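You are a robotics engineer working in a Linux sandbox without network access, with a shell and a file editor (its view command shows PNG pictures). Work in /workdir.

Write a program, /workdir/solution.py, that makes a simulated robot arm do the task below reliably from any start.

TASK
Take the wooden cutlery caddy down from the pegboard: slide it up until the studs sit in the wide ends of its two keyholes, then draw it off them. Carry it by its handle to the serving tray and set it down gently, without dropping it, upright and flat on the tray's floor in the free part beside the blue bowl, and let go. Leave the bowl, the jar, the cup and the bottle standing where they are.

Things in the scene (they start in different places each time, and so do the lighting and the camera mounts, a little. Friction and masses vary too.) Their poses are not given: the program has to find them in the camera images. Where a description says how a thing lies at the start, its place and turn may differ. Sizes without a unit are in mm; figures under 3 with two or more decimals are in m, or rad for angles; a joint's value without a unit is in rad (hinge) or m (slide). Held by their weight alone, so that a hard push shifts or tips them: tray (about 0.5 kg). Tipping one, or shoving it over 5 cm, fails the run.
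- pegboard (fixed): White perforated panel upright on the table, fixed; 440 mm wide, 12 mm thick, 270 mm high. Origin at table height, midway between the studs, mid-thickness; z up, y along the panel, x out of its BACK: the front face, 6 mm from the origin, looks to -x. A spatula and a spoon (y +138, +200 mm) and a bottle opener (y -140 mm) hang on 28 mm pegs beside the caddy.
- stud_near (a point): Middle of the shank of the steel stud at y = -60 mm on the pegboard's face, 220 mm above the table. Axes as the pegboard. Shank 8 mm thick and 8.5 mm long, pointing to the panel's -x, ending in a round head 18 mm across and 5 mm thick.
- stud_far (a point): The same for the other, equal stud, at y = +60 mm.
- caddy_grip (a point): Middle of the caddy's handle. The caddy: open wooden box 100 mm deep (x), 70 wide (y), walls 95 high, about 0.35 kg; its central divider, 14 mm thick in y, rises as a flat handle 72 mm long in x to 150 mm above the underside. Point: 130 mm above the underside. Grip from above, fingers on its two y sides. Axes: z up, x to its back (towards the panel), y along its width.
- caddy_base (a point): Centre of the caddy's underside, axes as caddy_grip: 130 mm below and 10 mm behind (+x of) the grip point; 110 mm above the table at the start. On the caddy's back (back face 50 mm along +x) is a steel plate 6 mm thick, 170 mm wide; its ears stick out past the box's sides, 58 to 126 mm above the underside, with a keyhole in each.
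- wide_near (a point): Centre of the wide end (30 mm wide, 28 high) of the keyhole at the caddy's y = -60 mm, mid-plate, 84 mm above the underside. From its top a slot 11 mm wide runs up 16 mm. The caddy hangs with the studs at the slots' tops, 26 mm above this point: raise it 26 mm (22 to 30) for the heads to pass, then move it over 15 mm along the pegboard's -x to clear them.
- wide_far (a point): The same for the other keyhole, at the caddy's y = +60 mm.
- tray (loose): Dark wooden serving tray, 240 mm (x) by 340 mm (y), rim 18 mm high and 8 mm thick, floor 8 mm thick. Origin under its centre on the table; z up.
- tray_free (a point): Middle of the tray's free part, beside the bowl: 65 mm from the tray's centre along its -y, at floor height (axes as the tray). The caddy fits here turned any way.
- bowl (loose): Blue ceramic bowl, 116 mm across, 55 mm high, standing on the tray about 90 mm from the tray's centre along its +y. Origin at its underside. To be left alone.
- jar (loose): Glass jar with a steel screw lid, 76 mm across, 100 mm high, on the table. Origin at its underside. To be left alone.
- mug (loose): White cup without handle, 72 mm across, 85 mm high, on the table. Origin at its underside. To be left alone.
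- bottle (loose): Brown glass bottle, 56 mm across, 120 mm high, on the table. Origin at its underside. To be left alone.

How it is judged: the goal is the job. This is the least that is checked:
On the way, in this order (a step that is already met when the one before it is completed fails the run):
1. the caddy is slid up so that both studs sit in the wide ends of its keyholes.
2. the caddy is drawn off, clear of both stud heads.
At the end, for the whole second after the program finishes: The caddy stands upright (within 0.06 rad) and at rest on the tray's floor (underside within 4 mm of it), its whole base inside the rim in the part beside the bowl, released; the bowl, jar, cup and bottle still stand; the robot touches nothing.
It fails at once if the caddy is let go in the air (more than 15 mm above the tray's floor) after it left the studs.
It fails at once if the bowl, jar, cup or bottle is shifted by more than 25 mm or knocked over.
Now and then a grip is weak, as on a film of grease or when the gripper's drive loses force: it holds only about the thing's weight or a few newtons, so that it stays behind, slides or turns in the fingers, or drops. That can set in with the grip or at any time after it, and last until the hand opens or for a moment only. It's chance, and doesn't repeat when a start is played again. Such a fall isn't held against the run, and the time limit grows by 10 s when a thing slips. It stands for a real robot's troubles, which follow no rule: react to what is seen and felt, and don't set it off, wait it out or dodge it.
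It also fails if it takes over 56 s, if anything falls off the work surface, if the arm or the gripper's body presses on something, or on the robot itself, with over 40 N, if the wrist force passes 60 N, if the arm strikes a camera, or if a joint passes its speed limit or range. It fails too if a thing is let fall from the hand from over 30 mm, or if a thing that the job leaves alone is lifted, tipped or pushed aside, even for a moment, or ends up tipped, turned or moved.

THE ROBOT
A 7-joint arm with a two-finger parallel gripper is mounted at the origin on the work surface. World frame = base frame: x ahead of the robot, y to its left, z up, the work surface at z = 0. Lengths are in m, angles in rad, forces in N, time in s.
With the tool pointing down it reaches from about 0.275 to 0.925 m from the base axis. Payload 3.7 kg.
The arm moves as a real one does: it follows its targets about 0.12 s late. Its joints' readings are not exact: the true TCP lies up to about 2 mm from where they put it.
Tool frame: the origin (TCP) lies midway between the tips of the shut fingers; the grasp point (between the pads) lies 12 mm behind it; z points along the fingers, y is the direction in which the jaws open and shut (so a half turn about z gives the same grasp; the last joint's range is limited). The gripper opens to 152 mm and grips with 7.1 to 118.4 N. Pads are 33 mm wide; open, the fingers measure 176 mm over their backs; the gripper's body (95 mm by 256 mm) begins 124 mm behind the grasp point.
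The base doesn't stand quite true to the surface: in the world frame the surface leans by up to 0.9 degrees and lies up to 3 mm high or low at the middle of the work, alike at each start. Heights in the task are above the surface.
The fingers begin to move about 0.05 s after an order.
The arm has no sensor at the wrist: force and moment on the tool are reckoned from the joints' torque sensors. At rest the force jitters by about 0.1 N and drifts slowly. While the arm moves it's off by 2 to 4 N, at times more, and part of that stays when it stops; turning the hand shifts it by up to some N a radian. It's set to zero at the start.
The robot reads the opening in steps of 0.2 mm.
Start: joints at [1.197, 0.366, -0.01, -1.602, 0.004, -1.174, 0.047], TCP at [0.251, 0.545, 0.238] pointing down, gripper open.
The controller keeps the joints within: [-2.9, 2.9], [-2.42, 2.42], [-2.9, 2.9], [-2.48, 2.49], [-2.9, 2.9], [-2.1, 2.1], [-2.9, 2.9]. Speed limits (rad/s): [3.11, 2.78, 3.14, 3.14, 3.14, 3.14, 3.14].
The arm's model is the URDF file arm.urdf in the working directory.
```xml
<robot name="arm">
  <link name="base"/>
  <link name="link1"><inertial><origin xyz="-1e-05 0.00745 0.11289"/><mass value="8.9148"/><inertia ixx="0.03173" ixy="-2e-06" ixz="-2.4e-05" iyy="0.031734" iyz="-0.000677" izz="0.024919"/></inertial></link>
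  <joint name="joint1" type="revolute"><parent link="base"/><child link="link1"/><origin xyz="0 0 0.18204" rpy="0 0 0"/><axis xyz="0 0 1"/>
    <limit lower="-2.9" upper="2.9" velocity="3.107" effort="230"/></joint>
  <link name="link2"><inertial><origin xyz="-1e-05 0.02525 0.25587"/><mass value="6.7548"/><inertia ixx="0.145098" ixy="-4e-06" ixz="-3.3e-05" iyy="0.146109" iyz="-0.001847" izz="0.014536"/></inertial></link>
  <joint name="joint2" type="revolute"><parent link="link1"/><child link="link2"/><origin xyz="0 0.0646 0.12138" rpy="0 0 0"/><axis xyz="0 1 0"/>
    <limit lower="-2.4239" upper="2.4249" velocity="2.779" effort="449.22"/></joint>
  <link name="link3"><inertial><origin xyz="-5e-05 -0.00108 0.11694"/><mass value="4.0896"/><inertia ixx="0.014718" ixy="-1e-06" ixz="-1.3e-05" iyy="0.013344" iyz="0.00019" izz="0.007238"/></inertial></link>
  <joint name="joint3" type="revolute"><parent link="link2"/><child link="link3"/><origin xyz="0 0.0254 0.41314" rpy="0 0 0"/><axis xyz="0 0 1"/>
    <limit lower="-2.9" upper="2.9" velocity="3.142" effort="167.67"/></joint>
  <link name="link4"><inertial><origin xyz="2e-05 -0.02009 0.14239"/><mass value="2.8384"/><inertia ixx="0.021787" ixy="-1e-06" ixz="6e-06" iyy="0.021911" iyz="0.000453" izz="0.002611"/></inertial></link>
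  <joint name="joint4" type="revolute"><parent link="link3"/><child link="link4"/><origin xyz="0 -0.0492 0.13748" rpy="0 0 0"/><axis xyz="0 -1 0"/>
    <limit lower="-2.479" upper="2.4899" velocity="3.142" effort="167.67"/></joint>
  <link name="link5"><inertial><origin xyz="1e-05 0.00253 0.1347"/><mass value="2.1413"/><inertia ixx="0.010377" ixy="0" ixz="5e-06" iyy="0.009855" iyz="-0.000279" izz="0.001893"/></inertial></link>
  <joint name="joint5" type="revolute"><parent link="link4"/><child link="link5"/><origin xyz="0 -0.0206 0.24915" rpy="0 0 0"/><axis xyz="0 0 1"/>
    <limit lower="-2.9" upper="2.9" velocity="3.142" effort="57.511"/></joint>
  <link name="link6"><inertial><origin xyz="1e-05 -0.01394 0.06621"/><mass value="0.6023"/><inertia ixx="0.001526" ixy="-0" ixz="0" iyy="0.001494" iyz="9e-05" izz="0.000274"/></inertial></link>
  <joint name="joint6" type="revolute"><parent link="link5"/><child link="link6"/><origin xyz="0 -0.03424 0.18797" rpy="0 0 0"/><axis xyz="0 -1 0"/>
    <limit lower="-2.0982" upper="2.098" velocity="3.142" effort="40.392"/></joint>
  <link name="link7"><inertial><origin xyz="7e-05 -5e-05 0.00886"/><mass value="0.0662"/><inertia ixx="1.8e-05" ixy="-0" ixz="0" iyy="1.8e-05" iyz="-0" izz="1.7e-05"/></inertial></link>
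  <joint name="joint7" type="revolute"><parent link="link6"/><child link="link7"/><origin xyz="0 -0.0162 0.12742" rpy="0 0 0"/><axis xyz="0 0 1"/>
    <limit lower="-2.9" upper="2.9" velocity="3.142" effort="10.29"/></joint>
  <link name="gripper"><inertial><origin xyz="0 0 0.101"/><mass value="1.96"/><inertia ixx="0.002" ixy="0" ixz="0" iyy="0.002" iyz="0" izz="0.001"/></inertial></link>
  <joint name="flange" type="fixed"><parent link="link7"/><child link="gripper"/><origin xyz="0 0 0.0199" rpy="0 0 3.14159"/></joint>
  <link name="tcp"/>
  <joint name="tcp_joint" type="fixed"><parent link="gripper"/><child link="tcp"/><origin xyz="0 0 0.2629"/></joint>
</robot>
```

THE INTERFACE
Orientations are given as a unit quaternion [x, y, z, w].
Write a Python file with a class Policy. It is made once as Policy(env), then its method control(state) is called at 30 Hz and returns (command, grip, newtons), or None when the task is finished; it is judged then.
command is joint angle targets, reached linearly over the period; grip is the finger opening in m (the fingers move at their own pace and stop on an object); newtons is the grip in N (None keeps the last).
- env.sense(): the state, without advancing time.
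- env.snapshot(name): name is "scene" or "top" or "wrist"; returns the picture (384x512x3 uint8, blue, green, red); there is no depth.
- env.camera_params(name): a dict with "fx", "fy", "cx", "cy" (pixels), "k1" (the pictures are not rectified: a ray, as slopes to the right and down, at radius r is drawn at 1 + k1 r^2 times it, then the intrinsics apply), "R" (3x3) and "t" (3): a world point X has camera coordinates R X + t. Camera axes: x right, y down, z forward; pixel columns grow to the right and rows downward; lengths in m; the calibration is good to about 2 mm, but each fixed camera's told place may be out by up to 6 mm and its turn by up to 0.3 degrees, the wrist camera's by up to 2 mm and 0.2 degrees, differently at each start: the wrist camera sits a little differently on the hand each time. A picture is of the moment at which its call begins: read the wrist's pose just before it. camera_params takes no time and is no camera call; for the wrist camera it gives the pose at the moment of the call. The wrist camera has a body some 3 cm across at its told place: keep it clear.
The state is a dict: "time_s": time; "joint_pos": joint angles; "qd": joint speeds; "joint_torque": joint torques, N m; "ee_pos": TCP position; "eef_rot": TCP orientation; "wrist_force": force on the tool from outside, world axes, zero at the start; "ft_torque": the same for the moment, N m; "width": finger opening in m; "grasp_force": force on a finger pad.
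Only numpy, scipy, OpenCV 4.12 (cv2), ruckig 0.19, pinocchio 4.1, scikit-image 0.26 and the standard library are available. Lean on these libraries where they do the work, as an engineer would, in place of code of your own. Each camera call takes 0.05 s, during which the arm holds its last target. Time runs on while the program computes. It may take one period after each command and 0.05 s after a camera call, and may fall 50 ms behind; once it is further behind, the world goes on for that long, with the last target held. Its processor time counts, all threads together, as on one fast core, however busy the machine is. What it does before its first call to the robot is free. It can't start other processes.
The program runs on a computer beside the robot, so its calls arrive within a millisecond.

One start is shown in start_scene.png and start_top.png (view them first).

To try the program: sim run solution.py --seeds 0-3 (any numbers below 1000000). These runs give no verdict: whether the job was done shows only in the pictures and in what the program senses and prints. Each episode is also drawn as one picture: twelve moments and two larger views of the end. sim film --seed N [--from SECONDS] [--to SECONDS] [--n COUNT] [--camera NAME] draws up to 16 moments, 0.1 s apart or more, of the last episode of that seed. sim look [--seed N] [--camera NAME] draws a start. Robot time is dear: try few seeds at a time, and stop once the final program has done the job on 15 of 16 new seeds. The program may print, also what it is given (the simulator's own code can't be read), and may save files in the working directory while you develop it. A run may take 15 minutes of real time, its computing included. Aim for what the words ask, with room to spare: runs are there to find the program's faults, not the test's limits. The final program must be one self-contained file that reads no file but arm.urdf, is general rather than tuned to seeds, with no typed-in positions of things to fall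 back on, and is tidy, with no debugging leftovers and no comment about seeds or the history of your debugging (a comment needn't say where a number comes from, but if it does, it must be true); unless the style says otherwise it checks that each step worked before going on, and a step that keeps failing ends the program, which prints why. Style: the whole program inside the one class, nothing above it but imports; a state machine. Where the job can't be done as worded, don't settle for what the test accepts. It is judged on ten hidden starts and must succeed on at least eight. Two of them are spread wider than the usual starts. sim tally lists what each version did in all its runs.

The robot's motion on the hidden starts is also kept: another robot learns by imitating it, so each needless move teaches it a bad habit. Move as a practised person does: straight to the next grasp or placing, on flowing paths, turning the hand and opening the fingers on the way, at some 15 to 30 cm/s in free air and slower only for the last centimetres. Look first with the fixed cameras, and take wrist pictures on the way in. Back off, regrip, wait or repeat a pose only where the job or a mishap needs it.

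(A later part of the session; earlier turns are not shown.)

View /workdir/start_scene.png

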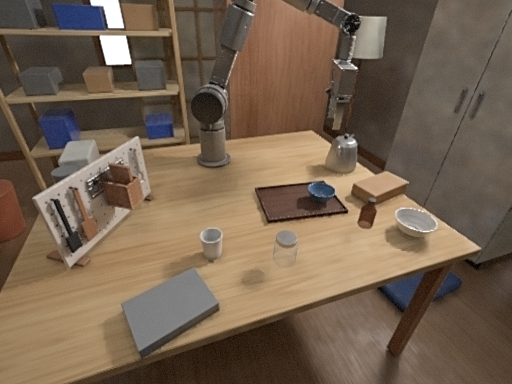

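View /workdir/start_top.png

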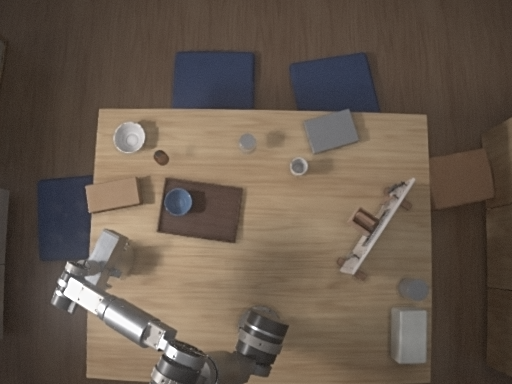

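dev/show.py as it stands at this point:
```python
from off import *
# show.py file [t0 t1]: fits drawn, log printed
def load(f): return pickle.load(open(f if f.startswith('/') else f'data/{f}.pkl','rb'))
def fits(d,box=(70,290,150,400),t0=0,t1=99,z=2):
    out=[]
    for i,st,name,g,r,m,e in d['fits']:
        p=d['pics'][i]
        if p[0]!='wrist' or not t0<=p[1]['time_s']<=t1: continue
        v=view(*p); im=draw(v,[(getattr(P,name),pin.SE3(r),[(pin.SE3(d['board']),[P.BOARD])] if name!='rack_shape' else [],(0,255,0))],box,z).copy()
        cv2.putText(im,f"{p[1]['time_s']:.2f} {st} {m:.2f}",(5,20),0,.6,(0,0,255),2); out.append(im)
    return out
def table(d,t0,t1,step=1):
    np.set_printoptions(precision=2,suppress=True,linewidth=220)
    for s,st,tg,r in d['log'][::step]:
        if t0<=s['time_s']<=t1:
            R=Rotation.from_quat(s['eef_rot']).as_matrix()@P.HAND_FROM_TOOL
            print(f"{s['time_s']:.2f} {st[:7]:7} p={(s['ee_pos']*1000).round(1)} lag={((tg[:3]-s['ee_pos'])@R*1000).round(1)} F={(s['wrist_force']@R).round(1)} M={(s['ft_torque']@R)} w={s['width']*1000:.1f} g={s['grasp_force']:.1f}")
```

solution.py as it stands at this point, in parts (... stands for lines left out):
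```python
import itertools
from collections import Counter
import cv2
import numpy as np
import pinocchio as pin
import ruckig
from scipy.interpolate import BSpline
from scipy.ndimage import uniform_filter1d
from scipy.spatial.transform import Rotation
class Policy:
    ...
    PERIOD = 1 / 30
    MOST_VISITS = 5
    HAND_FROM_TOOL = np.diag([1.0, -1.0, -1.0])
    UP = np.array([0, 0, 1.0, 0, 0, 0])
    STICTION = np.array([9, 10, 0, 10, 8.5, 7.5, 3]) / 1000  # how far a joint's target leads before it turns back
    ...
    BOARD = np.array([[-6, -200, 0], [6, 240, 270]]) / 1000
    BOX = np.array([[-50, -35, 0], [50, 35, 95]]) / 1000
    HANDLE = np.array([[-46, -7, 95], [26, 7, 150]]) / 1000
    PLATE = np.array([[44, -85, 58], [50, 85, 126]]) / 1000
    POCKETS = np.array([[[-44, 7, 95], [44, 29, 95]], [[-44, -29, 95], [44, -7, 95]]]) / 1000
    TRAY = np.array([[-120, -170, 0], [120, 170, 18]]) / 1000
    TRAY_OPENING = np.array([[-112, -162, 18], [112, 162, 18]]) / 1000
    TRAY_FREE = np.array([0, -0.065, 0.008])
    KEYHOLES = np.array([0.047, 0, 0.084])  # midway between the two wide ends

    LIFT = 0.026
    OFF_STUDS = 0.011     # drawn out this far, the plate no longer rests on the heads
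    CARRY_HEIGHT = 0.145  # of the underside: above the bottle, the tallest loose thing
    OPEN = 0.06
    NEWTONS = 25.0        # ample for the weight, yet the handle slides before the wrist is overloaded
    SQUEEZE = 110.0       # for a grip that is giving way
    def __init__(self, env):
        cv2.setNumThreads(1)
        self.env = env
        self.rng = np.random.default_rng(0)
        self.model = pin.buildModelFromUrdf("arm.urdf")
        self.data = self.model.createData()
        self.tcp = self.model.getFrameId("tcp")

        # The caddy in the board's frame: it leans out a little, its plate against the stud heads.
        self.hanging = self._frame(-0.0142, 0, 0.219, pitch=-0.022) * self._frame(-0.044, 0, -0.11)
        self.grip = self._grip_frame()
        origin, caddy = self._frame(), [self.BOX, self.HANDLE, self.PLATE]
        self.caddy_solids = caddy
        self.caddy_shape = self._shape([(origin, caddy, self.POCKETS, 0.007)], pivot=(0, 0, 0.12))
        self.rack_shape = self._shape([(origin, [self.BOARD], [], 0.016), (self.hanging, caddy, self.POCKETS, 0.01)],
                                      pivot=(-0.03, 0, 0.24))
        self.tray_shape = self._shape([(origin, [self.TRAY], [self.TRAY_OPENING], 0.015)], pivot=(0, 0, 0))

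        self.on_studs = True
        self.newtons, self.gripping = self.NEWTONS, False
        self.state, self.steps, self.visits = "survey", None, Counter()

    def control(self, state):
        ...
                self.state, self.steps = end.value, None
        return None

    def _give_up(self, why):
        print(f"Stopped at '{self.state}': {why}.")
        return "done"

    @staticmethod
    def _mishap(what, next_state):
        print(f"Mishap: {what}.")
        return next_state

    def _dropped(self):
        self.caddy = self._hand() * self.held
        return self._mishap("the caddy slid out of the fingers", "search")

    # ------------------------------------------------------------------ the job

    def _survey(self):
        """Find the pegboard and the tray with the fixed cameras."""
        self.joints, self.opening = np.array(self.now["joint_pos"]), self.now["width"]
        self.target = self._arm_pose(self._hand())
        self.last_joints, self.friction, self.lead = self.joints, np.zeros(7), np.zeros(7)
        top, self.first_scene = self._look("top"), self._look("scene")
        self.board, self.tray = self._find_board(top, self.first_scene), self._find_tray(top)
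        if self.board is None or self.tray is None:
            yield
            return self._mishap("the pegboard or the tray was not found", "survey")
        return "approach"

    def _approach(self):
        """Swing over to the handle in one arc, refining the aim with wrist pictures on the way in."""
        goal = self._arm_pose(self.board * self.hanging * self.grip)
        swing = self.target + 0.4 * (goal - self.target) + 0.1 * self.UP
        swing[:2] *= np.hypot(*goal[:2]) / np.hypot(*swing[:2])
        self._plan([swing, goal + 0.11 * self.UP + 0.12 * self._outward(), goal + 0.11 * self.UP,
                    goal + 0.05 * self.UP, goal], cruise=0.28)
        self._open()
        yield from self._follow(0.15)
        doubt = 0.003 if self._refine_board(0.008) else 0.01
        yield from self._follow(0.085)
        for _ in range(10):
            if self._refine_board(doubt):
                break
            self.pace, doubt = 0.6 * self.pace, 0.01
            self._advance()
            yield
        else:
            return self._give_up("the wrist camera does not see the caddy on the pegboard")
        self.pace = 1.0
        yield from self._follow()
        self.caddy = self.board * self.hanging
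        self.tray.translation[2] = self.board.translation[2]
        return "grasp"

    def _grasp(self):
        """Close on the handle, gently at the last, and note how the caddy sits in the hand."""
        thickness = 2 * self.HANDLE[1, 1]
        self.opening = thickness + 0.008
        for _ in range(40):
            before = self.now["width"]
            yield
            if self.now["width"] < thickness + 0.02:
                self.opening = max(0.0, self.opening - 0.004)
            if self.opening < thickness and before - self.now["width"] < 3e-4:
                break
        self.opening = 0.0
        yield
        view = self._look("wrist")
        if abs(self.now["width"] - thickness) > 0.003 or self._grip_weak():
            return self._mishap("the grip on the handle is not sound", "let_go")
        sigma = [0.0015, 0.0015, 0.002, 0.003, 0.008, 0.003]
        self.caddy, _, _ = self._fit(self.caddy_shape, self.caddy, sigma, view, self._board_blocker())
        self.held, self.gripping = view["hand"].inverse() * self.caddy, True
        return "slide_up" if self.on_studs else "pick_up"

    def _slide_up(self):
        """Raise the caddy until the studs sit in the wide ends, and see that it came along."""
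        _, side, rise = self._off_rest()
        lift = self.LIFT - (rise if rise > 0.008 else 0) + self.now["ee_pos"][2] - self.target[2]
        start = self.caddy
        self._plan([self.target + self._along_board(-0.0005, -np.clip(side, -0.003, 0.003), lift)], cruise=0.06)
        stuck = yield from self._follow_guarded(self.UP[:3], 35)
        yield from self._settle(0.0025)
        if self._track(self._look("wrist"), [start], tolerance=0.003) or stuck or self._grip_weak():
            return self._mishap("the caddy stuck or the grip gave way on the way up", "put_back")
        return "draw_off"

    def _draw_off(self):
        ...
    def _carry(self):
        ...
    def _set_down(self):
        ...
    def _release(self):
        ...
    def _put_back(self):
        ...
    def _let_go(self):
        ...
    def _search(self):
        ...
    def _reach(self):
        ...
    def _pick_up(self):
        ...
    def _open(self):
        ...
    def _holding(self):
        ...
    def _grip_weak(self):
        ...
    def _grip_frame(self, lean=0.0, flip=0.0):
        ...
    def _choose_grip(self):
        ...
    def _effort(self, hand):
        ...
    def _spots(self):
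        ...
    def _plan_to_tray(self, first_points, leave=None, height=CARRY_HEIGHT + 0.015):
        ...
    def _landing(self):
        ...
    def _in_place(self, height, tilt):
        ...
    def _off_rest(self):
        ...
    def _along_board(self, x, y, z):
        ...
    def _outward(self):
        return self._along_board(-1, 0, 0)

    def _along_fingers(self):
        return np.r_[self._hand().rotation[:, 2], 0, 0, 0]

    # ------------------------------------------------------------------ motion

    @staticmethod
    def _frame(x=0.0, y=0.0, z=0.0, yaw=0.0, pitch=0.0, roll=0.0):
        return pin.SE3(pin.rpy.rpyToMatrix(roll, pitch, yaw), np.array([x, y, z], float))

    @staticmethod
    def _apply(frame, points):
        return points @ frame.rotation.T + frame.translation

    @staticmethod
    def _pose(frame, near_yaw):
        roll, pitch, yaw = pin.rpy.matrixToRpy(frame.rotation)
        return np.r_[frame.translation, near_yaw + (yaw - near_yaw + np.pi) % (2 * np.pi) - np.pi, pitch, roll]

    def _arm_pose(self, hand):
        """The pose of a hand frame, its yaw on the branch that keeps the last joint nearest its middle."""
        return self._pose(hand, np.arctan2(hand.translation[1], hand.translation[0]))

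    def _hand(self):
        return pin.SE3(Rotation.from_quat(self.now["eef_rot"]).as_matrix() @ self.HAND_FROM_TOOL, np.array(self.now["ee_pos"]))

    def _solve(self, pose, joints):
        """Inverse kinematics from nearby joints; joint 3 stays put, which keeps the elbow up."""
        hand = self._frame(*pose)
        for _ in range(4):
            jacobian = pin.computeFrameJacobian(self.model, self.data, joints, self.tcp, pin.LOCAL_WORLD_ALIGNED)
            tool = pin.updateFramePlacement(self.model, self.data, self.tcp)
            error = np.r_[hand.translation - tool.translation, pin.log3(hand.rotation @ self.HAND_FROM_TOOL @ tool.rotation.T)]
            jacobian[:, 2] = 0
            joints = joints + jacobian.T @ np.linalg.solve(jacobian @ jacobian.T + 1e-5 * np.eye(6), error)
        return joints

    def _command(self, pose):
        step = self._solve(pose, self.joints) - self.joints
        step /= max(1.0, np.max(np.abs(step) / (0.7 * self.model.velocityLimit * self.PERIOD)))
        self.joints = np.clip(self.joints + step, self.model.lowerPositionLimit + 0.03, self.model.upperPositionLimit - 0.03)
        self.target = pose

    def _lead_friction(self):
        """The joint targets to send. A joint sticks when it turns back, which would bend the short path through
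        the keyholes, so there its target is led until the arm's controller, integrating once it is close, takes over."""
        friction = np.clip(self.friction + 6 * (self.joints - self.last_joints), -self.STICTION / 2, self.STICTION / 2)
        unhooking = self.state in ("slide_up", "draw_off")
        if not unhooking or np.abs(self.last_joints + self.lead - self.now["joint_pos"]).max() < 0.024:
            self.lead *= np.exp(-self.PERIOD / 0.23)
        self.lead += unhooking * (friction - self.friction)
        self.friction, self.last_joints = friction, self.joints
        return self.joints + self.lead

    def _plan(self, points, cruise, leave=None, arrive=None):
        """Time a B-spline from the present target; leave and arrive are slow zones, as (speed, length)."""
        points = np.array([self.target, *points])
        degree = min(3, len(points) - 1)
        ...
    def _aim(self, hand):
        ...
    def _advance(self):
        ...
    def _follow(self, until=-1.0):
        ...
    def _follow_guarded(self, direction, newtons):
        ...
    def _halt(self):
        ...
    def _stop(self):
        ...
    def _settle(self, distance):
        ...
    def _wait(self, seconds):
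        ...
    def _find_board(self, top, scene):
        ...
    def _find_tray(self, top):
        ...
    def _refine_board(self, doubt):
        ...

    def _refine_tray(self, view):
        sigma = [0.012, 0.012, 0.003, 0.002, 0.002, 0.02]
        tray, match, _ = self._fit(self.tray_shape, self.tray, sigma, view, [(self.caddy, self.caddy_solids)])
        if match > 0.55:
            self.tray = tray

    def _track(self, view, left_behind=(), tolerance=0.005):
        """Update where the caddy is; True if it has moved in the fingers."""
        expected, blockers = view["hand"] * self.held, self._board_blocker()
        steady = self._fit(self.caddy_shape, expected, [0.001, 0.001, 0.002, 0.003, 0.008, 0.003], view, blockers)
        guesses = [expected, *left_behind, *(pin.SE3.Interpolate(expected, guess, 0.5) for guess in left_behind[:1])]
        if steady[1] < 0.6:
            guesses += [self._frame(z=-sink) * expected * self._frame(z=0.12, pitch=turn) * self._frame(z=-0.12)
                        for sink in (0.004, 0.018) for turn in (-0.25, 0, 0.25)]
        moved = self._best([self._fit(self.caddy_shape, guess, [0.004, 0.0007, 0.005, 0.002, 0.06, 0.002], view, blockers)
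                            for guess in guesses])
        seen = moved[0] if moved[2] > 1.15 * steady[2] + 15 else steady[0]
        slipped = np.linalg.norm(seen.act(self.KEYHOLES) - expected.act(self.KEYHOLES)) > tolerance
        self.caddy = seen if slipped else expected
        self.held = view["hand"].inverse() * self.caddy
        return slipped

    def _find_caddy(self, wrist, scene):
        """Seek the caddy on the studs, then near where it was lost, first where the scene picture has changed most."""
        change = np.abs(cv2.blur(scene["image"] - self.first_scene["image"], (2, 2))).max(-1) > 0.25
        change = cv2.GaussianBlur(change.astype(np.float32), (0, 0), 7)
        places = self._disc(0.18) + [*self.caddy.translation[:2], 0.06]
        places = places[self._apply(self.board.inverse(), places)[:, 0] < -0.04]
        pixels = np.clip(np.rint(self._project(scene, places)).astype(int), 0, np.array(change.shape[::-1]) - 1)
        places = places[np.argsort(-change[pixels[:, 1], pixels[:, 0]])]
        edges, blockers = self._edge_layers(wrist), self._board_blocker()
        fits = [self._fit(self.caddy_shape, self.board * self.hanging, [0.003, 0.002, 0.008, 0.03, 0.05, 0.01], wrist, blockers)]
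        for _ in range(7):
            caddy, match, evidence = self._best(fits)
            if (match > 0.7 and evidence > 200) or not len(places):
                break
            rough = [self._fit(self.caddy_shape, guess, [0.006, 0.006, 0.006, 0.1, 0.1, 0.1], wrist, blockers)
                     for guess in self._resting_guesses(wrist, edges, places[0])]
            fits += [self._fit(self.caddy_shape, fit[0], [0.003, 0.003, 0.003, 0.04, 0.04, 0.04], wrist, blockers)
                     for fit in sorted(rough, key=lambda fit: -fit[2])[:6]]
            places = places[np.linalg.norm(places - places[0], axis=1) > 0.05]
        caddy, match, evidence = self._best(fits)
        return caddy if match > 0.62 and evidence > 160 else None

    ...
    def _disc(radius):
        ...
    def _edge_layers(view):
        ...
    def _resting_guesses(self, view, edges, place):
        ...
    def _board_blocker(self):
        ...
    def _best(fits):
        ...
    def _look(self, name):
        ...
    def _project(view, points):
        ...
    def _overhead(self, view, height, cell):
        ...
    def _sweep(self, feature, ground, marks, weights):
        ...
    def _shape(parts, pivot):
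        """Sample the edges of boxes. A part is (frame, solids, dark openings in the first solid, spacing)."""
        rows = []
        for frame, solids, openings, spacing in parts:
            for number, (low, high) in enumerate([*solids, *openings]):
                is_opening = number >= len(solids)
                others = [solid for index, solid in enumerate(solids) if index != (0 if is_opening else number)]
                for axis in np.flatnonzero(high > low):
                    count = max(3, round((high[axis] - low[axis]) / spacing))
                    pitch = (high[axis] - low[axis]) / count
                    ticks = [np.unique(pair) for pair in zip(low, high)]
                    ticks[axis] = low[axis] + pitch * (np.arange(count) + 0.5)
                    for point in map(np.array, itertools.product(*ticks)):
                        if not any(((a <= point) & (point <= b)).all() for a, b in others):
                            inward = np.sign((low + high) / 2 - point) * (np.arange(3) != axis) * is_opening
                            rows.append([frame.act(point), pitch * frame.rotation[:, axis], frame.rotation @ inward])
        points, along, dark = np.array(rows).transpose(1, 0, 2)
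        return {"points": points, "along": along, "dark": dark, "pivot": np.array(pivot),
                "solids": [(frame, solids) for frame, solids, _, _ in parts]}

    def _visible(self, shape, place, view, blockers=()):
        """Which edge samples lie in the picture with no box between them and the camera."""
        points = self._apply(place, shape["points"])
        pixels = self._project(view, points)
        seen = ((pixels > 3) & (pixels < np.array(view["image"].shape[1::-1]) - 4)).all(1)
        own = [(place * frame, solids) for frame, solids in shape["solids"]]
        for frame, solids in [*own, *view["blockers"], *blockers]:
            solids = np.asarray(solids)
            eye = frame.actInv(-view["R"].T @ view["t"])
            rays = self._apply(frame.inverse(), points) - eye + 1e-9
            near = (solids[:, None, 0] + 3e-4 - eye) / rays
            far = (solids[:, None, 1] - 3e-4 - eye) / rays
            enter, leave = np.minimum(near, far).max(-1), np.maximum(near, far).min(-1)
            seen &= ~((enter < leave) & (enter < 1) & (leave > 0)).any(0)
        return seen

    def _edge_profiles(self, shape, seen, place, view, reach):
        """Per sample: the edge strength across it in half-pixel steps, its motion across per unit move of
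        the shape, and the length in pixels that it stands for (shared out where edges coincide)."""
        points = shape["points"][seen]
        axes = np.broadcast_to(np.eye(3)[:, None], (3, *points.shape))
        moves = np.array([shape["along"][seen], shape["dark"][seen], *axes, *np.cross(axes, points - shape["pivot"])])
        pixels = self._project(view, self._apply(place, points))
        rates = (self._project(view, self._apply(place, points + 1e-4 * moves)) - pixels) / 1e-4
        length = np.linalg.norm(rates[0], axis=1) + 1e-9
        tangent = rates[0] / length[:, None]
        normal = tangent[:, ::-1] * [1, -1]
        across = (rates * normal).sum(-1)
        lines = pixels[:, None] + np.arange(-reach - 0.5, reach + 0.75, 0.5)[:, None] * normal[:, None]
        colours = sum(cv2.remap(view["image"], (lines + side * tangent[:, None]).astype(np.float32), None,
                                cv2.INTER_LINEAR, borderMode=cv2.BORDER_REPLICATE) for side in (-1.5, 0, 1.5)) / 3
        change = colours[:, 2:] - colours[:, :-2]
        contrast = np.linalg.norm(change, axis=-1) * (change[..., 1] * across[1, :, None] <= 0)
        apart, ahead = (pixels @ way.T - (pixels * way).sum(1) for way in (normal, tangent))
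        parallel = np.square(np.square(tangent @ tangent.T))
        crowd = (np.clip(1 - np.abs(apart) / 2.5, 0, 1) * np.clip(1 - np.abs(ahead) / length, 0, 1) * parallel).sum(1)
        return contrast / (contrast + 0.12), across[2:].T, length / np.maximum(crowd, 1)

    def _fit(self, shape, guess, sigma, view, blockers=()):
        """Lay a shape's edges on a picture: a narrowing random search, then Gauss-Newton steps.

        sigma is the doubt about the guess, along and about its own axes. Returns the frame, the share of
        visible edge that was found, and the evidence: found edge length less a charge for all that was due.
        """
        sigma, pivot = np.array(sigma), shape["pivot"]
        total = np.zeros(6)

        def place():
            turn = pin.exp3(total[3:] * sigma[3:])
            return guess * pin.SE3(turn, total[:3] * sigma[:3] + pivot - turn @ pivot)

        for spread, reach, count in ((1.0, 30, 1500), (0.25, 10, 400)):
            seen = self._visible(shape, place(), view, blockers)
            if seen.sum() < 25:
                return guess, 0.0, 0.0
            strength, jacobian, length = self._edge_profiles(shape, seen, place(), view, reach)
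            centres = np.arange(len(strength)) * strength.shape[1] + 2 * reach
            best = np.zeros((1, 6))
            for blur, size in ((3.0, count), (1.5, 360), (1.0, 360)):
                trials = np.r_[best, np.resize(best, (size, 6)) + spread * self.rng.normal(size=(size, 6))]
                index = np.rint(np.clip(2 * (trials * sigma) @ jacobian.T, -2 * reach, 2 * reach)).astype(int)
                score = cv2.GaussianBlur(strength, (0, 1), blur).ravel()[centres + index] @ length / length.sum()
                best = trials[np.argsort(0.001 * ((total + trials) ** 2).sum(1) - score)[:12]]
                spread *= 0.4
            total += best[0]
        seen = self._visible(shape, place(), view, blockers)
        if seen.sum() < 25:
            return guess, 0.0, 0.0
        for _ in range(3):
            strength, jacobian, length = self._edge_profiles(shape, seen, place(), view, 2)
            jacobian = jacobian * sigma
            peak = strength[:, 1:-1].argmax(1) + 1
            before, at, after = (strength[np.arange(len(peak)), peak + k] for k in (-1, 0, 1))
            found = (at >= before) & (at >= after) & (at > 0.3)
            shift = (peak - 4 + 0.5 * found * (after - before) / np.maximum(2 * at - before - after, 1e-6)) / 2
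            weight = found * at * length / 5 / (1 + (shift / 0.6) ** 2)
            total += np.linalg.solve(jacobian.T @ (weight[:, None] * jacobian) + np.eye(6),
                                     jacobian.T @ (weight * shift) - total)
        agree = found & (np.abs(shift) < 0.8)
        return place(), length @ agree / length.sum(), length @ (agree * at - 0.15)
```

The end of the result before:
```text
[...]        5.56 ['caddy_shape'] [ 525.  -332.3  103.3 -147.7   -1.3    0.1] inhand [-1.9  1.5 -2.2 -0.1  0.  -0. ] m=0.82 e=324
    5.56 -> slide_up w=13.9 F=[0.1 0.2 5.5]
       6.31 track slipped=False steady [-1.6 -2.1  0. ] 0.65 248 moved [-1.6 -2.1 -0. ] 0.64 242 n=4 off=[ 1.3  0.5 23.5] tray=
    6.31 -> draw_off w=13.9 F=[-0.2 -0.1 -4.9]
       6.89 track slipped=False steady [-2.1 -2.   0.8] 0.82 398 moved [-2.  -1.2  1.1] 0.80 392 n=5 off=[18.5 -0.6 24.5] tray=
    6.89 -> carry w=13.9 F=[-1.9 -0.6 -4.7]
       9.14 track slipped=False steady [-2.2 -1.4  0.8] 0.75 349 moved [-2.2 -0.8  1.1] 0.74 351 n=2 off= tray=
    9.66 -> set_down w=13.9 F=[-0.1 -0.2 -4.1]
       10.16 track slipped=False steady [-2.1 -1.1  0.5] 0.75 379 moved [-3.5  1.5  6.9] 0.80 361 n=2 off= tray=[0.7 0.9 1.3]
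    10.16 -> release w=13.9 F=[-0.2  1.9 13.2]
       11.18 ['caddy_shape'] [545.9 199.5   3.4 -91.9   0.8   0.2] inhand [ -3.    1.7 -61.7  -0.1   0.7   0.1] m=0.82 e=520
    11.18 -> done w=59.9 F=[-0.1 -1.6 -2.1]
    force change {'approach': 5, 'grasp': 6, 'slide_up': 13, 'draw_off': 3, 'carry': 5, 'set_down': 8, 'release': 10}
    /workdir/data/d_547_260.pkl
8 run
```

```bash
cd /workdir; cat > dev/t7.py <<'E'
from show import *
import glob
np.set_printoptions(precision=1)
res={}
for f in sorted(glob.glob('/workdir/data/[bd]_*.pkl')):
    d=load(f); B=pin.SE3(d['board']); P.board=B
    hand=lambda s: pin.SE3(Rotation.from_quat(s['eef_rot']).as_matrix()@P.HAND_FROM_TOOL,s['ee_pos'])
    g=[x for x in d['fits'] if x[1]=='grasp'][-1]; held=hand(d['pics'][g[0]][1]).inverse()*pin.SE3(g[4])
    L=[s for s,st,_,_ in d['log'] if st=='release'][0]; z=(hand(L)*held).translation[2]-.008
    t=[x for x in d['fits'] if x[2]=='tray_shape'][-1]; v=view(*d['pics'][t[0]]); out=[]
    for sz in (.003,.0015):
        out.append([1000*(z-P._fit(P.tray_shape,pin.SE3(t[3]),[.012,.012,sz,.002,.002,.02],v,[(v['hand']*held,P.caddy_solids)])[0].translation[2]) for _ in range(2)])
    print(f[-14:],'floor %.1f  -board %.1f  -trayfit'%(z*1000,1000*(z-B.translation[2])),np.array(out).ravel(),'inhand z %.1f'%vec(held*P.grip)[2], 'top err',(t[4]-t[3])[:2,3]*1000)
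    for st in ('slide_up','draw_off','carry','set_down'):
        i=[x for x in d['fits'] if x[1]==st][-1][0]; v=view(*d['pics'][i]); true=v['hand']*held
        for dx,dz,dp in ((0,0,0),(0,0,0),(0,4,0),(0,7,0),(0,12,0),(0,20,0),(0,5,10),(0,10,-20),(5,15,20)):
            if st=='slide_up' and dp: continue
            e=P._frame(dx/1000,0,dz/1000); P.held=e*held*P._frame(z=.125,pitch=np.radians(dp))*P._frame(z=-.125)
            start=P._frame(z=-.026)*v['hand']*P.held
            s=P._track(v,[start] if st in('slide_up','draw_off') else [],*([.003] if st=='slide_up' else []))
            pt=P.KEYHOLES if st=='slide_up' else np.zeros(3)
            res.setdefault((st,dx,dz,dp),[]).append((s,1000*(P.caddy.act(pt)-true.act(pt))[2],vec(true.inverse()*P.caddy)[4]))
for k,r in res.items():
    r=np.array(r); print(k,'flagged %d/%d'%(r[:,0].sum(),len(r)),'z err',r[:,1].round().astype(int),'pitch err',r[:,2].round().astype(int))
E
OMP_NUM_THREADS=1 python dev/t7.py
```

```text
/b_420_251.pkl floor -8.0  -board 0.8  -trayfit [-0.8 -0.9 -0.2 -0.3] inhand z 0.1 top err [ 1.8 -2.1]
/b_448_206.pkl floor -6.2  -board 0.3  -trayfit [-0.3 -0.3 -0.1  0. ] inhand z -0.3 top err [-1.5  8.5]
/b_460_230.pkl floor -5.6  -board 1.7  -trayfit [-0.5 -0.5  0.3  0.2] inhand z 0.5 top err [-5.   8.3]
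/b_494_109.pkl floor -8.0  -board -0.0  -trayfit [-0.7 -0.8 -0.6 -0.4] inhand z -0.2 top err [4.6 6.9]
/d_422_111.pkl floor -5.0  -board 1.0  -trayfit [-0.5 -0.6  0.1  0.2] inhand z 1.0 top err [4.6 1.1]
/d_434_192.pkl floor -5.5  -board 0.5  -trayfit [-1.2 -1.2 -0.5 -0.5] inhand z 0.1 top err [ 0.9 11.2]
/d_449_226.pkl floor -4.8  -board -0.1  -trayfit [1.3 1.2 0.8 0.9] inhand z -0.3 top err [  7.5 -11.8]
a/d_513_49.pkl floor -5.6  -board 0.7  -trayfit [-1.6 -1.7 -0.8 -0.8] inhand z -0.2 top err [ 7.6 -4.7]
a/d_528_45.pkl floor -1.4  -board 4.8  -trayfit [5.2 4.8 5.1 5. ] inhand z -0.2 top err [-1.1  7.9]
/d_538_281.pkl floor 1.1  -board 4.7  -trayfit [3.7 3.7 4.  4. ] inhand z -1.2 top err [-7.4 -3.9]
/d_547_260.pkl floor -4.2  -board -1.3  -trayfit [1.2 1.2 0.2 0.4] inhand z -2.2 top err [-6.1 -1.1]
/d_557_203.pkl floor -5.8  -board 1.3  -trayfit [-1.  -1.2 -0.2 -0.2] inhand z 0.3 top err [ 3.4 -2.3]
('slide_up', 0, 0, 0) flagged 0/24 z err [0 0 0 0 0 0 0 0 0 0 0 0 0 0 0 0 0 0 0 0 0 0 0 0] pitch err [0 0 0 0 0 0 0 0 0 0 0 0 0 0 0 0 0 0 0 0 0 0 0 0]
('slide_up', 0, 4, 0) flagged 3/12 z err [ 4  4  4  4  4  0  4  4  4  4 -1  4] pitch err [ 0  0  0  0  0 -3 -8  0  0  0 -1  0]
('slide_up', 0, 7, 0) flagged 12/12 z err [3 3 3 3 4 1 2 3 4 3 4 3] pitch err [ 0  0  0  0  0 -2 -8  0  0  0  0  0]
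('slide_up', 0, 12, 0) flagged 12/12 z err [-1  1 -5  1  8  0  1  2 -1  1 -1  0] pitch err [-1  1  7 -5  0 -2 -2 -6 -2  0  0 -2]
('slide_up', 0, 20, 0) flagged 12/12 z err [ 0  1 19  3  1  6  9  3  7  0  2  0] pitch err [ 2  1  0 -5  5 -7 -7 -6 -8  0 -6 -2]
('draw_off', 0, 0, 0) flagged 0/24 z err [0 0 0 0 0 0 0 0 0 0 0 0 0 0 0 0 0 0 0 0 0 0 0 0] pitch err [0 0 0 0 0 0 0 0 0 0 0 0 0 0 0 0 0 0 0 0 0 0 0 0]
('draw_off', 0, 4, 0) flagged 0/12 z err [4 4 4 4 4 4 4 4 4 4 4 4] pitch err [0 0 0 0 0 0 0 0 0 0 0 0]
('draw_off', 0, 7, 0) flagged 0/12 z err [7 7 7 7 7 7 7 7 7 7 7 7] pitch err [0 0 0 0 0 0 0 0 0 0 0 0]
('draw_off', 0, 12, 0) flagged 10/12 z err [ 2  7  2  2  7  0 12 12  7  0  7  8] pitch err [2 1 1 1 1 1 0 0 1 1 1 1]
('draw_off', 0, 20, 0) flagged 11/12 z err [ 2  0  0  3 20 -1  4 -1  3 -1  0  4] pitch err [2 1 1 1 0 1 0 0 1 1 1 1]
('draw_off', 0, 5, 10) flagged 2/12 z err [0 1 7 6 7 6 7 7 6 6 6 6] pitch err [ 2  1 10 10 10 10 10 10 10 10 10 10]
('draw_off', 0, 10, -20) flagged 12/12 z err [ 1  0 -1  1  0  1 -2  1  1  0  0  0] pitch err [ 2  1  1  1  0  1 -7  0  1  1  1  1]
('draw_off', 5, 15, 20) flagged 9/12 z err [ 4  5  2  0 22  2  5 22  5  0 22  3] pitch err [ 8  7  1  1 20  8  9 20  9  1 20  1]
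('carry', 0, 0, 0) flagged 0/24 z err [0 0 0 0 0 0 0 0 0 0 0 0 0 0 0 0 0 0 0 0 0 0 0 0] pitch err [0 0 0 0 0 0 0 0 0 0 0 0 0 0 0 0 0 0 0 0 0 0 0 0]
('carry', 0, 4, 0) flagged 0/12 z err [4 4 4 4 4 4 4 4 4 4 4 4] pitch err [0 0 0 0 0 0 0 0 0 0 0 0]
('carry', 0, 7, 0) flagged 2/12 z err [7 7 7 7 7 7 7 7 2 2 7 7] pitch err [0 0 0 0 0 0 0 0 1 1 0 0]
('carry', 0, 12, 0) flagged 11/12 z err [ 7  7  7  7  6  6  6 12  2 -1  8  8] pitch err [1 1 1 1 1 1 0 0 7 1 1 1]
('carry', 0, 20, 0) flagged 8/12 z err [ 5  4  1 20  8  3 16 20 -1 20 15 20] pitch err [-14   7   1   0   7   1   1   0   1   0   1   0]
('carry', 0, 5, 10) flagged 0/12 z err [7 7 7 7 7 7 7 7 7 7 7 7] pitch err [10 10 10 10 10 10 10 10 10 10 10 10]
('carry', 0, 10, -20) flagged 12/12 z err [ 4  3  2  3  0  2 -1  3 -2 -3  2  2] pitch err [2 1 1 1 0 1 0 0 1 1 1 1]
('carry', 5, 15, 20) flagged 9/12 z err [ 7  8  7  7 22  1  1 10 22  1  3 22] pitch err [ 7  9  9  9 20  1  7  8 20  7  7 20]
('set_down', 0, 0, 0) flagged 0/24 z err [0 0 0 0 0 0 0 0 0 0 0 0 0 0 0 0 0 0 0 0 0 0 0 0] pitch err [0 0 0 0 0 0 0 0 0 0 0 0 0 0 0 0 0 0 0 0 0 0 0 0]
('set_down', 0, 4, 0) flagged 1/12 z err [4 4 4 4 4 4 4 4 4 0 4 4] pitch err [0 0 0 0 0 0 0 0 0 1 0 0]
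('set_down', 0, 7, 0) flagged 1/12 z err [7 7 7 7 7 7 7 7 2 7 7 7] pitch err [0 0 0 0 0 0 0 0 1 0 0 0]
('set_down', 0, 12, 0) flagged 7/12 z err [ 7 12  8  7  8  7  7 12 12  9 12 12] pitch err [1 0 1 1 1 1 1 0 0 1 0 0]
('set_down', 0, 20, 0) flagged 3/12 z err [20 20 20 16 20 20 17 20 20  2 20 20] pitch err [0 0 0 1 0 0 1 0 0 6 0 0]
('set_down', 0, 5, 10) flagged 0/12 z err [7 7 7 7 7 7 7 7 7 7 7 7] pitch err [10 10 10 10 10 10 10 10 10 10 10 10]
('set_down', 0, 10, -20) flagged 12/12 z err [ 5  8  3  3  1  1 -1  6 -3 -1  3  1] pitch err [2 7 1 1 1 1 1 6 6 6 1 1]
('set_down', 5, 15, 20) flagged 8/12 z err [23 23 23  5 23  5  5  7  1  2  4  6] pitch err [20 20 20  7 20  9  7  7  6  6  7  7]
```

```bash
cd /workdir; python - <<'E'
s=open('solution.py').read()
def rep(a,b):
    global s
    assert s.count(a)==1,(s.count(a),a)
    s=s.replace(a,b)
def span(a,b,new):
    global s
    i=s.index(a); j=s.index(b,i) if b else len(s); s=s[:i]+new+s[j:]
span("    def _fit(self",None,'''    @staticmethod
    def _moved(shape, frame, move):
        """A frame shifted along, and turned at the shape's pivot about, its own axes."""
        turn = pin.exp3(move[3:])
        return frame * pin.SE3(turn, move[:3] + shape["pivot"] - turn @ shape["pivot"])

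    def _fit(self, shape, guess, sigma, view, blockers=()):
        """Lay a shape's edges on a picture by a narrowing random search. sigma is the doubt about the guess."""
        sigma, total = np.array(sigma), np.zeros(6)
        for spread, reach, count in ((1.0, 30, 1500), (0.25, 10, 400)):
            place = self._moved(shape, guess, total * sigma)
            seen = self._visible(shape, place, view, blockers)
            if seen.sum() < 20:
                break
            strength, jacobian, length = self._edge_profiles(shape, seen, place, view, reach)
            centres = np.arange(len(strength)) * strength.shape[1] + 2 * reach
            best = np.zeros((1, 6))
            for blur, size in ((3.0, count), (1.5, 360), (1.0, 360)):
                trials = np.r_[best, np.resize(best, (size, 6)) + spread * self.rng.normal(size=(size, 6))]
                index = np.rint(np.clip(2 * (trials * sigma) @ jacobian.T, -2 * reach, 2 * reach)).astype(int)
                score = cv2.GaussianBlur(strength, (0, 1), blur).ravel()[centres + index] @ length / length.sum()
                best = trials[np.argsort(0.001 * ((total + trials) ** 2).sum(1) - score)[:12]]
                spread *= 0.4
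            total += best[0]
        return self._polish(shape, guess, sigma, view, blockers, total)

    def _polish(self, shape, guess, sigma, view, blockers=(), total=np.zeros(6)):
        """Gauss-Newton steps onto the edges close by. Returns the frame, the share of visible edge
        that was found, and the evidence: the length of edge found less a charge for all that was due."""
        place = self._moved(shape, guess, total * sigma)
        seen = self._visible(shape, place, view, blockers)
        if seen.sum() < 20:
            return guess, 0.0, 0.0
        for _ in range(3):
            strength, jacobian, length = self._edge_profiles(shape, seen, place, view, 2)
            jacobian = jacobian * sigma
            peak = strength[:, 1:-1].argmax(1) + 1
            before, at, after = (strength[np.arange(len(peak)), peak + k] for k in (-1, 0, 1))
            found = (at >= before) & (at >= after) & (at > 0.3)
            shift = (peak - 4 + 0.5 * found * (after - before) / np.maximum(2 * at - before - after, 1e-6)) / 2
            weight = found * at * length / 5 / (1 + (shift / 0.6) ** 2)
            total = total + np.linalg.solve(jacobian.T @ (weight[:, None] * jacobian) + np.eye(6),
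                                            jacobian.T @ (weight * shift) - total)
            place = self._moved(shape, guess, total * sigma)
        agree = found & (np.abs(shift) < 0.8)
        return place, length @ agree / length.sum(), length @ (agree * at - 0.15)
''')
rep('''"pivot": np.array(pivot),
''','''"pivot": np.array(pivot), "weight": np.ones(len(points)),
''')
rep("length / np.maximum(crowd, 1)",'shape["weight"][seen] * length / np.maximum(crowd, 1)')
rep('''        self.rack_shape = self''','''        self.held_shape, self.plate_shape = self._held_shapes()
        self.rack_shape = self''')
rep('''    def _visible(self''','''    def _held_shapes(self):
        """The caddy, and its plate's top alone, for the view from straight above in the hand. There the height
        shows mostly in the plate's apparent width, so the plate's short ends count for more."""
        points = self.caddy_shape["points"]
        top = np.isclose(points[:, 2], self.PLATE[1, 2]) & (points[:, 0] >= self.PLATE[0, 0])
        ends = top & np.isclose(np.abs(points[:, 1]), self.PLATE[1, 1])
        whole = dict(self.caddy_shape, pivot=self.PLATE_TOP, weight=np.where(ends, 8.0, 1.0))
        return whole, dict(whole, **{key: whole[key][top] for key in ("points", "along", "dark", "weight")})

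    def _visible(self''')
rep('''    KEYHOLES =''','''    PLATE_TOP = np.array([0.047, 0, 0.126])
    KEYHOLES =''')
span("    def _track(","    def _find_caddy",'''    def _track(self, view, left_behind=()):
        """Update where the caddy is, plate first and then its turn; True if it has moved in the fingers."""
        expected, blockers = view["hand"] * self.held, self._board_blocker()
        near = np.array([0.001, 0.0005, 0.002, 0.002, 0.015, 0.002])
        guesses = [expected, self._frame(z=-0.014) * expected, *left_behind]
        plates = [self._fit(self.plate_shape, guess, [0.004, 0.0005, 0.008, 0.002, 0, 0], view, blockers)[0] for guess in guesses]
        steady = self._polish(self.held_shape, expected, near, view, blockers)
        best = self._best([steady] + [self._polish(self.held_shape, plate, near, view, blockers) for plate in plates])

        def shift(fit):
            return np.linalg.norm(fit[0].act(self.PLATE_TOP) - expected.act(self.PLATE_TOP))

        if shift(best) > 0.003 or best[1] < 0.55:
            turns = [self._moved(self.held_shape, best[0], np.array([0, 0, 0, 0, turn, 0])) for turn in np.arange(-0.42, 0.43, 0.035)]
            best = self._best([best] + [self._polish(self.held_shape, turn, near, view, blockers) for turn in turns])
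        turned = abs(pin.log3(expected.rotation.T @ best[0].rotation)[1])
        slipped = shift(best) > 0.003 or (turned > 0.05 and best[2] > 1.2 * steady[2])
        self.caddy = best[0] if slipped else expected
        self.held = view["hand"].inverse() * self.caddy
        return slipped

''')
rep("[start], tolerance=0.003)","[start])")
rep("sigma = [0.012, 0.012, 0.003, 0.002","sigma = [0.012, 0.012, 0.002, 0.002")
rep('''        self.caddy, _, _ = self._fit(self.caddy_shape, self.caddy, sigma, view, self._board_blocker())
        self.held, self''','''        self.caddy, _, _ = self._fit(self.held_shape, self.caddy, sigma, view, self._board_blocker())
        self.held, self''')
open('solution.py','w').write(s)
s=open('dev/t7.py').read().replace(",*([.003] if st=='slide_up' else [])","")
s=s.replace("held=hand(d['pics'][g[0]][1]).inverse()*pin.SE3(g[4])","v=view(*d['pics'][g[0]]); held=v['hand'].inverse()*P._fit(P.held_shape,pin.SE3(g[3]),[0.0015, 0.0015, 0.002, 0.003, 0.008, 0.003],v,P._board_blocker())[0]")
s=s.replace("s=P._track(","t0=time.process_time(); s=P._track(").replace("[4]))\nfor","[4],time.process_time()-t0))\nfor").replace("r[:,2].round().astype(int))","r[:,2].round().astype(int),'%.0f ms'%(1000*r[:,3].mean()))")
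open('dev/t7.py','w').write(s)
E
OMP_NUM_THREADS=1 python dev/t7.py
```

```text
/b_420_251.pkl floor -7.5  -board 1.3  -trayfit [-0.4 -0.5  0.1  0.1] inhand z 0.5 top err [ 1.8 -2.1]
/b_448_206.pkl floor -3.8  -board 2.8  -trayfit [2.1 2.4 2.5 2.4] inhand z 2.1 top err [-1.5  8.5]
/b_460_230.pkl floor -4.5  -board 2.8  -trayfit [0.7 0.6 1.4 1.4] inhand z 1.6 top err [-5.   8.3]
/b_494_109.pkl floor -6.4  -board 1.5  -trayfit [0.8 0.7 1.1 1.1] inhand z 1.3 top err [4.6 6.9]
/d_422_111.pkl floor -4.7  -board 1.3  -trayfit [-0.2 -0.2  0.3  0.3] inhand z 1.2 top err [4.6 1.1]
/d_434_192.pkl floor -4.2  -board 1.8  -trayfit [0.1 0.1 0.9 0.9] inhand z 1.4 top err [ 0.9 11.2]
/d_449_226.pkl floor -4.7  -board 0.1  -trayfit [1.4 1.4 1.  1. ] inhand z -0.1 top err [  7.5 -11.8]
a/d_513_49.pkl floor -3.6  -board 2.6  -trayfit [0.2 0.4 1.1 1.2] inhand z 1.7 top err [ 7.6 -4.7]
a/d_528_45.pkl floor -1.0  -board 5.2  -trayfit [5.6 5.4 5.4 5.3] inhand z 0.2 top err [-1.1  7.9]
/d_538_281.pkl floor 1.4  -board 5.0  -trayfit [3.9 3.9 4.2 4.2] inhand z -0.9 top err [-7.4 -3.9]
/d_547_260.pkl floor -3.9  -board -0.9  -trayfit [1.3 1.6 0.7 0.7] inhand z -1.9 top err [-6.1 -1.1]
/d_557_203.pkl floor -4.7  -board 2.5  -trayfit [0.1 0.1 1.  1. ] inhand z 1.5 top err [ 3.4 -2.3]
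('slide_up', 0, 0, 0) flagged 0/24 z err [0 0 0 0 0 0 0 0 0 0 0 0 0 0 0 0 0 0 0 0 0 0 0 0] pitch err [0 0 0 0 0 0 0 0 0 0 0 0 0 0 0 0 0 0 0 0 0 0 0 0] 19 ms
('slide_up', 0, 4, 0) flagged 11/12 z err [0 1 1 0 0 0 4 1 0 0 0 0] pitch err [ -4  -2 -12  -5   6  -4   0  -6   2  -6  -6   5] 67 ms
('slide_up', 0, 7, 0) flagged 12/12 z err [ 0  1  1  0  0  0 -1  1  0  0  0  0] pitch err [ -4  -4 -12  -5   6  -4   5  -6   0  -6  -6   5] 73 ms
('slide_up', 0, 12, 0) flagged 12/12 z err [ 0  1  1 -1  0  0 -1  1  0  0  0  0] pitch err [  6  -2 -12   6   6  -4   5  -6  -6  -6  -6   5] 73 ms
('slide_up', 0, 20, 0) flagged 12/12 z err [ 0  1  1 -1  0  0 -1  1  0  0  0  0] pitch err [ -4  -2 -12   6   6  -4   5  -6   0  -6  -5   5] 74 ms
('draw_off', 0, 0, 0) flagged 0/24 z err [0 0 0 0 0 0 0 0 0 0 0 0 0 0 0 0 0 0 0 0 0 0 0 0] pitch err [0 0 0 0 0 0 0 0 0 0 0 0 0 0 0 0 0 0 0 0 0 0 0 0] 23 ms
('draw_off', 0, 4, 0) flagged 10/12 z err [ 4  1  1  1  0  0  4  0  1 -1  0  0] pitch err [0 1 1 1 0 1 0 1 1 1 1 1] 70 ms
('draw_off', 0, 7, 0) flagged 12/12 z err [ 2  1  2  1  0  0  0  0  1 -1  0  0] pitch err [2 1 1 1 0 1 0 1 1 1 1 1] 79 ms
('draw_off', 0, 12, 0) flagged 12/12 z err [2 1 1 1 0 0 1 0 1 0 0 0] pitch err [2 1 1 1 0 1 0 1 1 1 1 1] 79 ms
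('draw_off', 0, 20, 0) flagged 12/12 z err [2 1 1 1 0 0 1 0 1 0 0 0] pitch err [2 1 1 1 0 1 0 1 1 1 1 1] 79 ms
('draw_off', 0, 5, 10) flagged 2/12 z err [2 6 1 6 7 6 7 7 7 6 6 6] pitch err [ 2 10  1 10 10 10 10 10 10 10 10 10] 31 ms
('draw_off', 0, 10, -20) flagged 12/12 z err [ 2  1  1  2  0  0  1  1  0 24  1  9] pitch err [2 1 1 1 0 1 0 1 1 1 1 1] 80 ms
('draw_off', 5, 15, 20) flagged 2/12 z err [21 22 22  1 22  1 22 22 22 22 22 22] pitch err [20 20 20  1 20  1 20 20 20 20 20 20] 31 ms
('carry', 0, 0, 0) flagged 4/24 z err [ 0  0  0  0  0  0  0  0  0  0  0  0  0  0  0  0 -4 -4 -4 -5  0  0  0  0] pitch err [0 0 0 0 0 0 0 0 0 0 0 0 0 0 0 0 0 0 1 1 0 0 0 0] 26 ms
('carry', 0, 4, 0) flagged 9/12 z err [ 4  4  0  1  0  1  1  4 -4 -4  2  1] pitch err [0 0 0 1 0 1 0 0 0 1 1 1] 59 ms
('carry', 0, 7, 0) flagged 12/12 z err [ 4  1  0  1  0  1  1  1 -4 -4  1  1] pitch err [2 0 0 1 0 1 0 0 0 1 1 1] 74 ms
('carry', 0, 12, 0) flagged 12/12 z err [ 4  1  0  1  0  1  1  1 -4 -4  1  1] pitch err [2 0 0 1 0 1 0 0 0 1 1 1] 74 ms
('carry', 0, 20, 0) flagged 12/12 z err [ 4  1  0  1  0  1  1  1 -4 -4  1  1] pitch err [2 0 0 1 0 1 0 0 0 1 1 1] 76 ms
('carry', 0, 5, 10) flagged 5/12 z err [4 1 7 7 7 7 1 1 7 7 7 1] pitch err [ 2  1 10 10 10 10  0  0 10 10 10  1] 40 ms
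('carry', 0, 10, -20) flagged 12/12 z err [ 4  1 32 28  0  8 26  1 -4  9  1  1] pitch err [2 1 2 2 0 1 1 0 1 2 1 1] 79 ms
('carry', 5, 15, 20) flagged 7/12 z err [ 4  1  0  0 22 22 22  1 -4 -4 22 22] pitch err [ 2  0  0  1 20 20 20  0  0  1 20 20] 47 ms
('set_down', 0, 0, 0) flagged 4/24 z err [ 6  6  0  0  0  0  0  0  0  0  0  0  0  0  0  0  0  0 -3 -3  0  0  0  0] pitch err [2 2 0 0 0 0 0 0 0 0 0 0 0 0 0 0 0 0 2 2 0 0 0 0] 26 ms
('set_down', 0, 4, 0) flagged 5/12 z err [ 4  2  4  2  4  4  4  4 -2 -3  4  1] pitch err [0 1 0 1 0 0 0 0 1 2 0 1] 40 ms
('set_down', 0, 7, 0) flagged 12/12 z err [ 6  2  3  2  1  1  2  8 -2 -3  2  1] pitch err [2 1 1 1 1 1 1 7 1 2 1 1] 74 ms
('set_down', 0, 12, 0) flagged 12/12 z err [ 6  2  3  2  1  1  2  2 -2 -3  2  1] pitch err [2 1 1 1 1 1 1 0 1 2 1 1] 74 ms
('set_down', 0, 20, 0) flagged 12/12 z err [ 6  2  3  7  1  1  2  8 -2 -3  2  1] pitch err [2 1 1 7 1 1 1 7 1 2 1 1] 74 ms
('set_down', 0, 5, 10) flagged 8/12 z err [6 2 3 2 1 7 2 3 7 7 3 7] pitch err [ 2  1  1  1  1 10  1  1 10 10  1 10] 54 ms
('set_down', 0, 10, -20) flagged 12/12 z err [11 15  3  6  1  2  2 24 18 -3 19  9] pitch err [2 2 1 1 1 1 1 1 2 2 2 2] 77 ms
('set_down', 5, 15, 20) flagged 8/12 z err [ 6  2  3  0 23 23 23  3 22 -3  3  7] pitch err [ 2  2  1  0 20 20 20  1 20  2  1  1] 51 ms
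```

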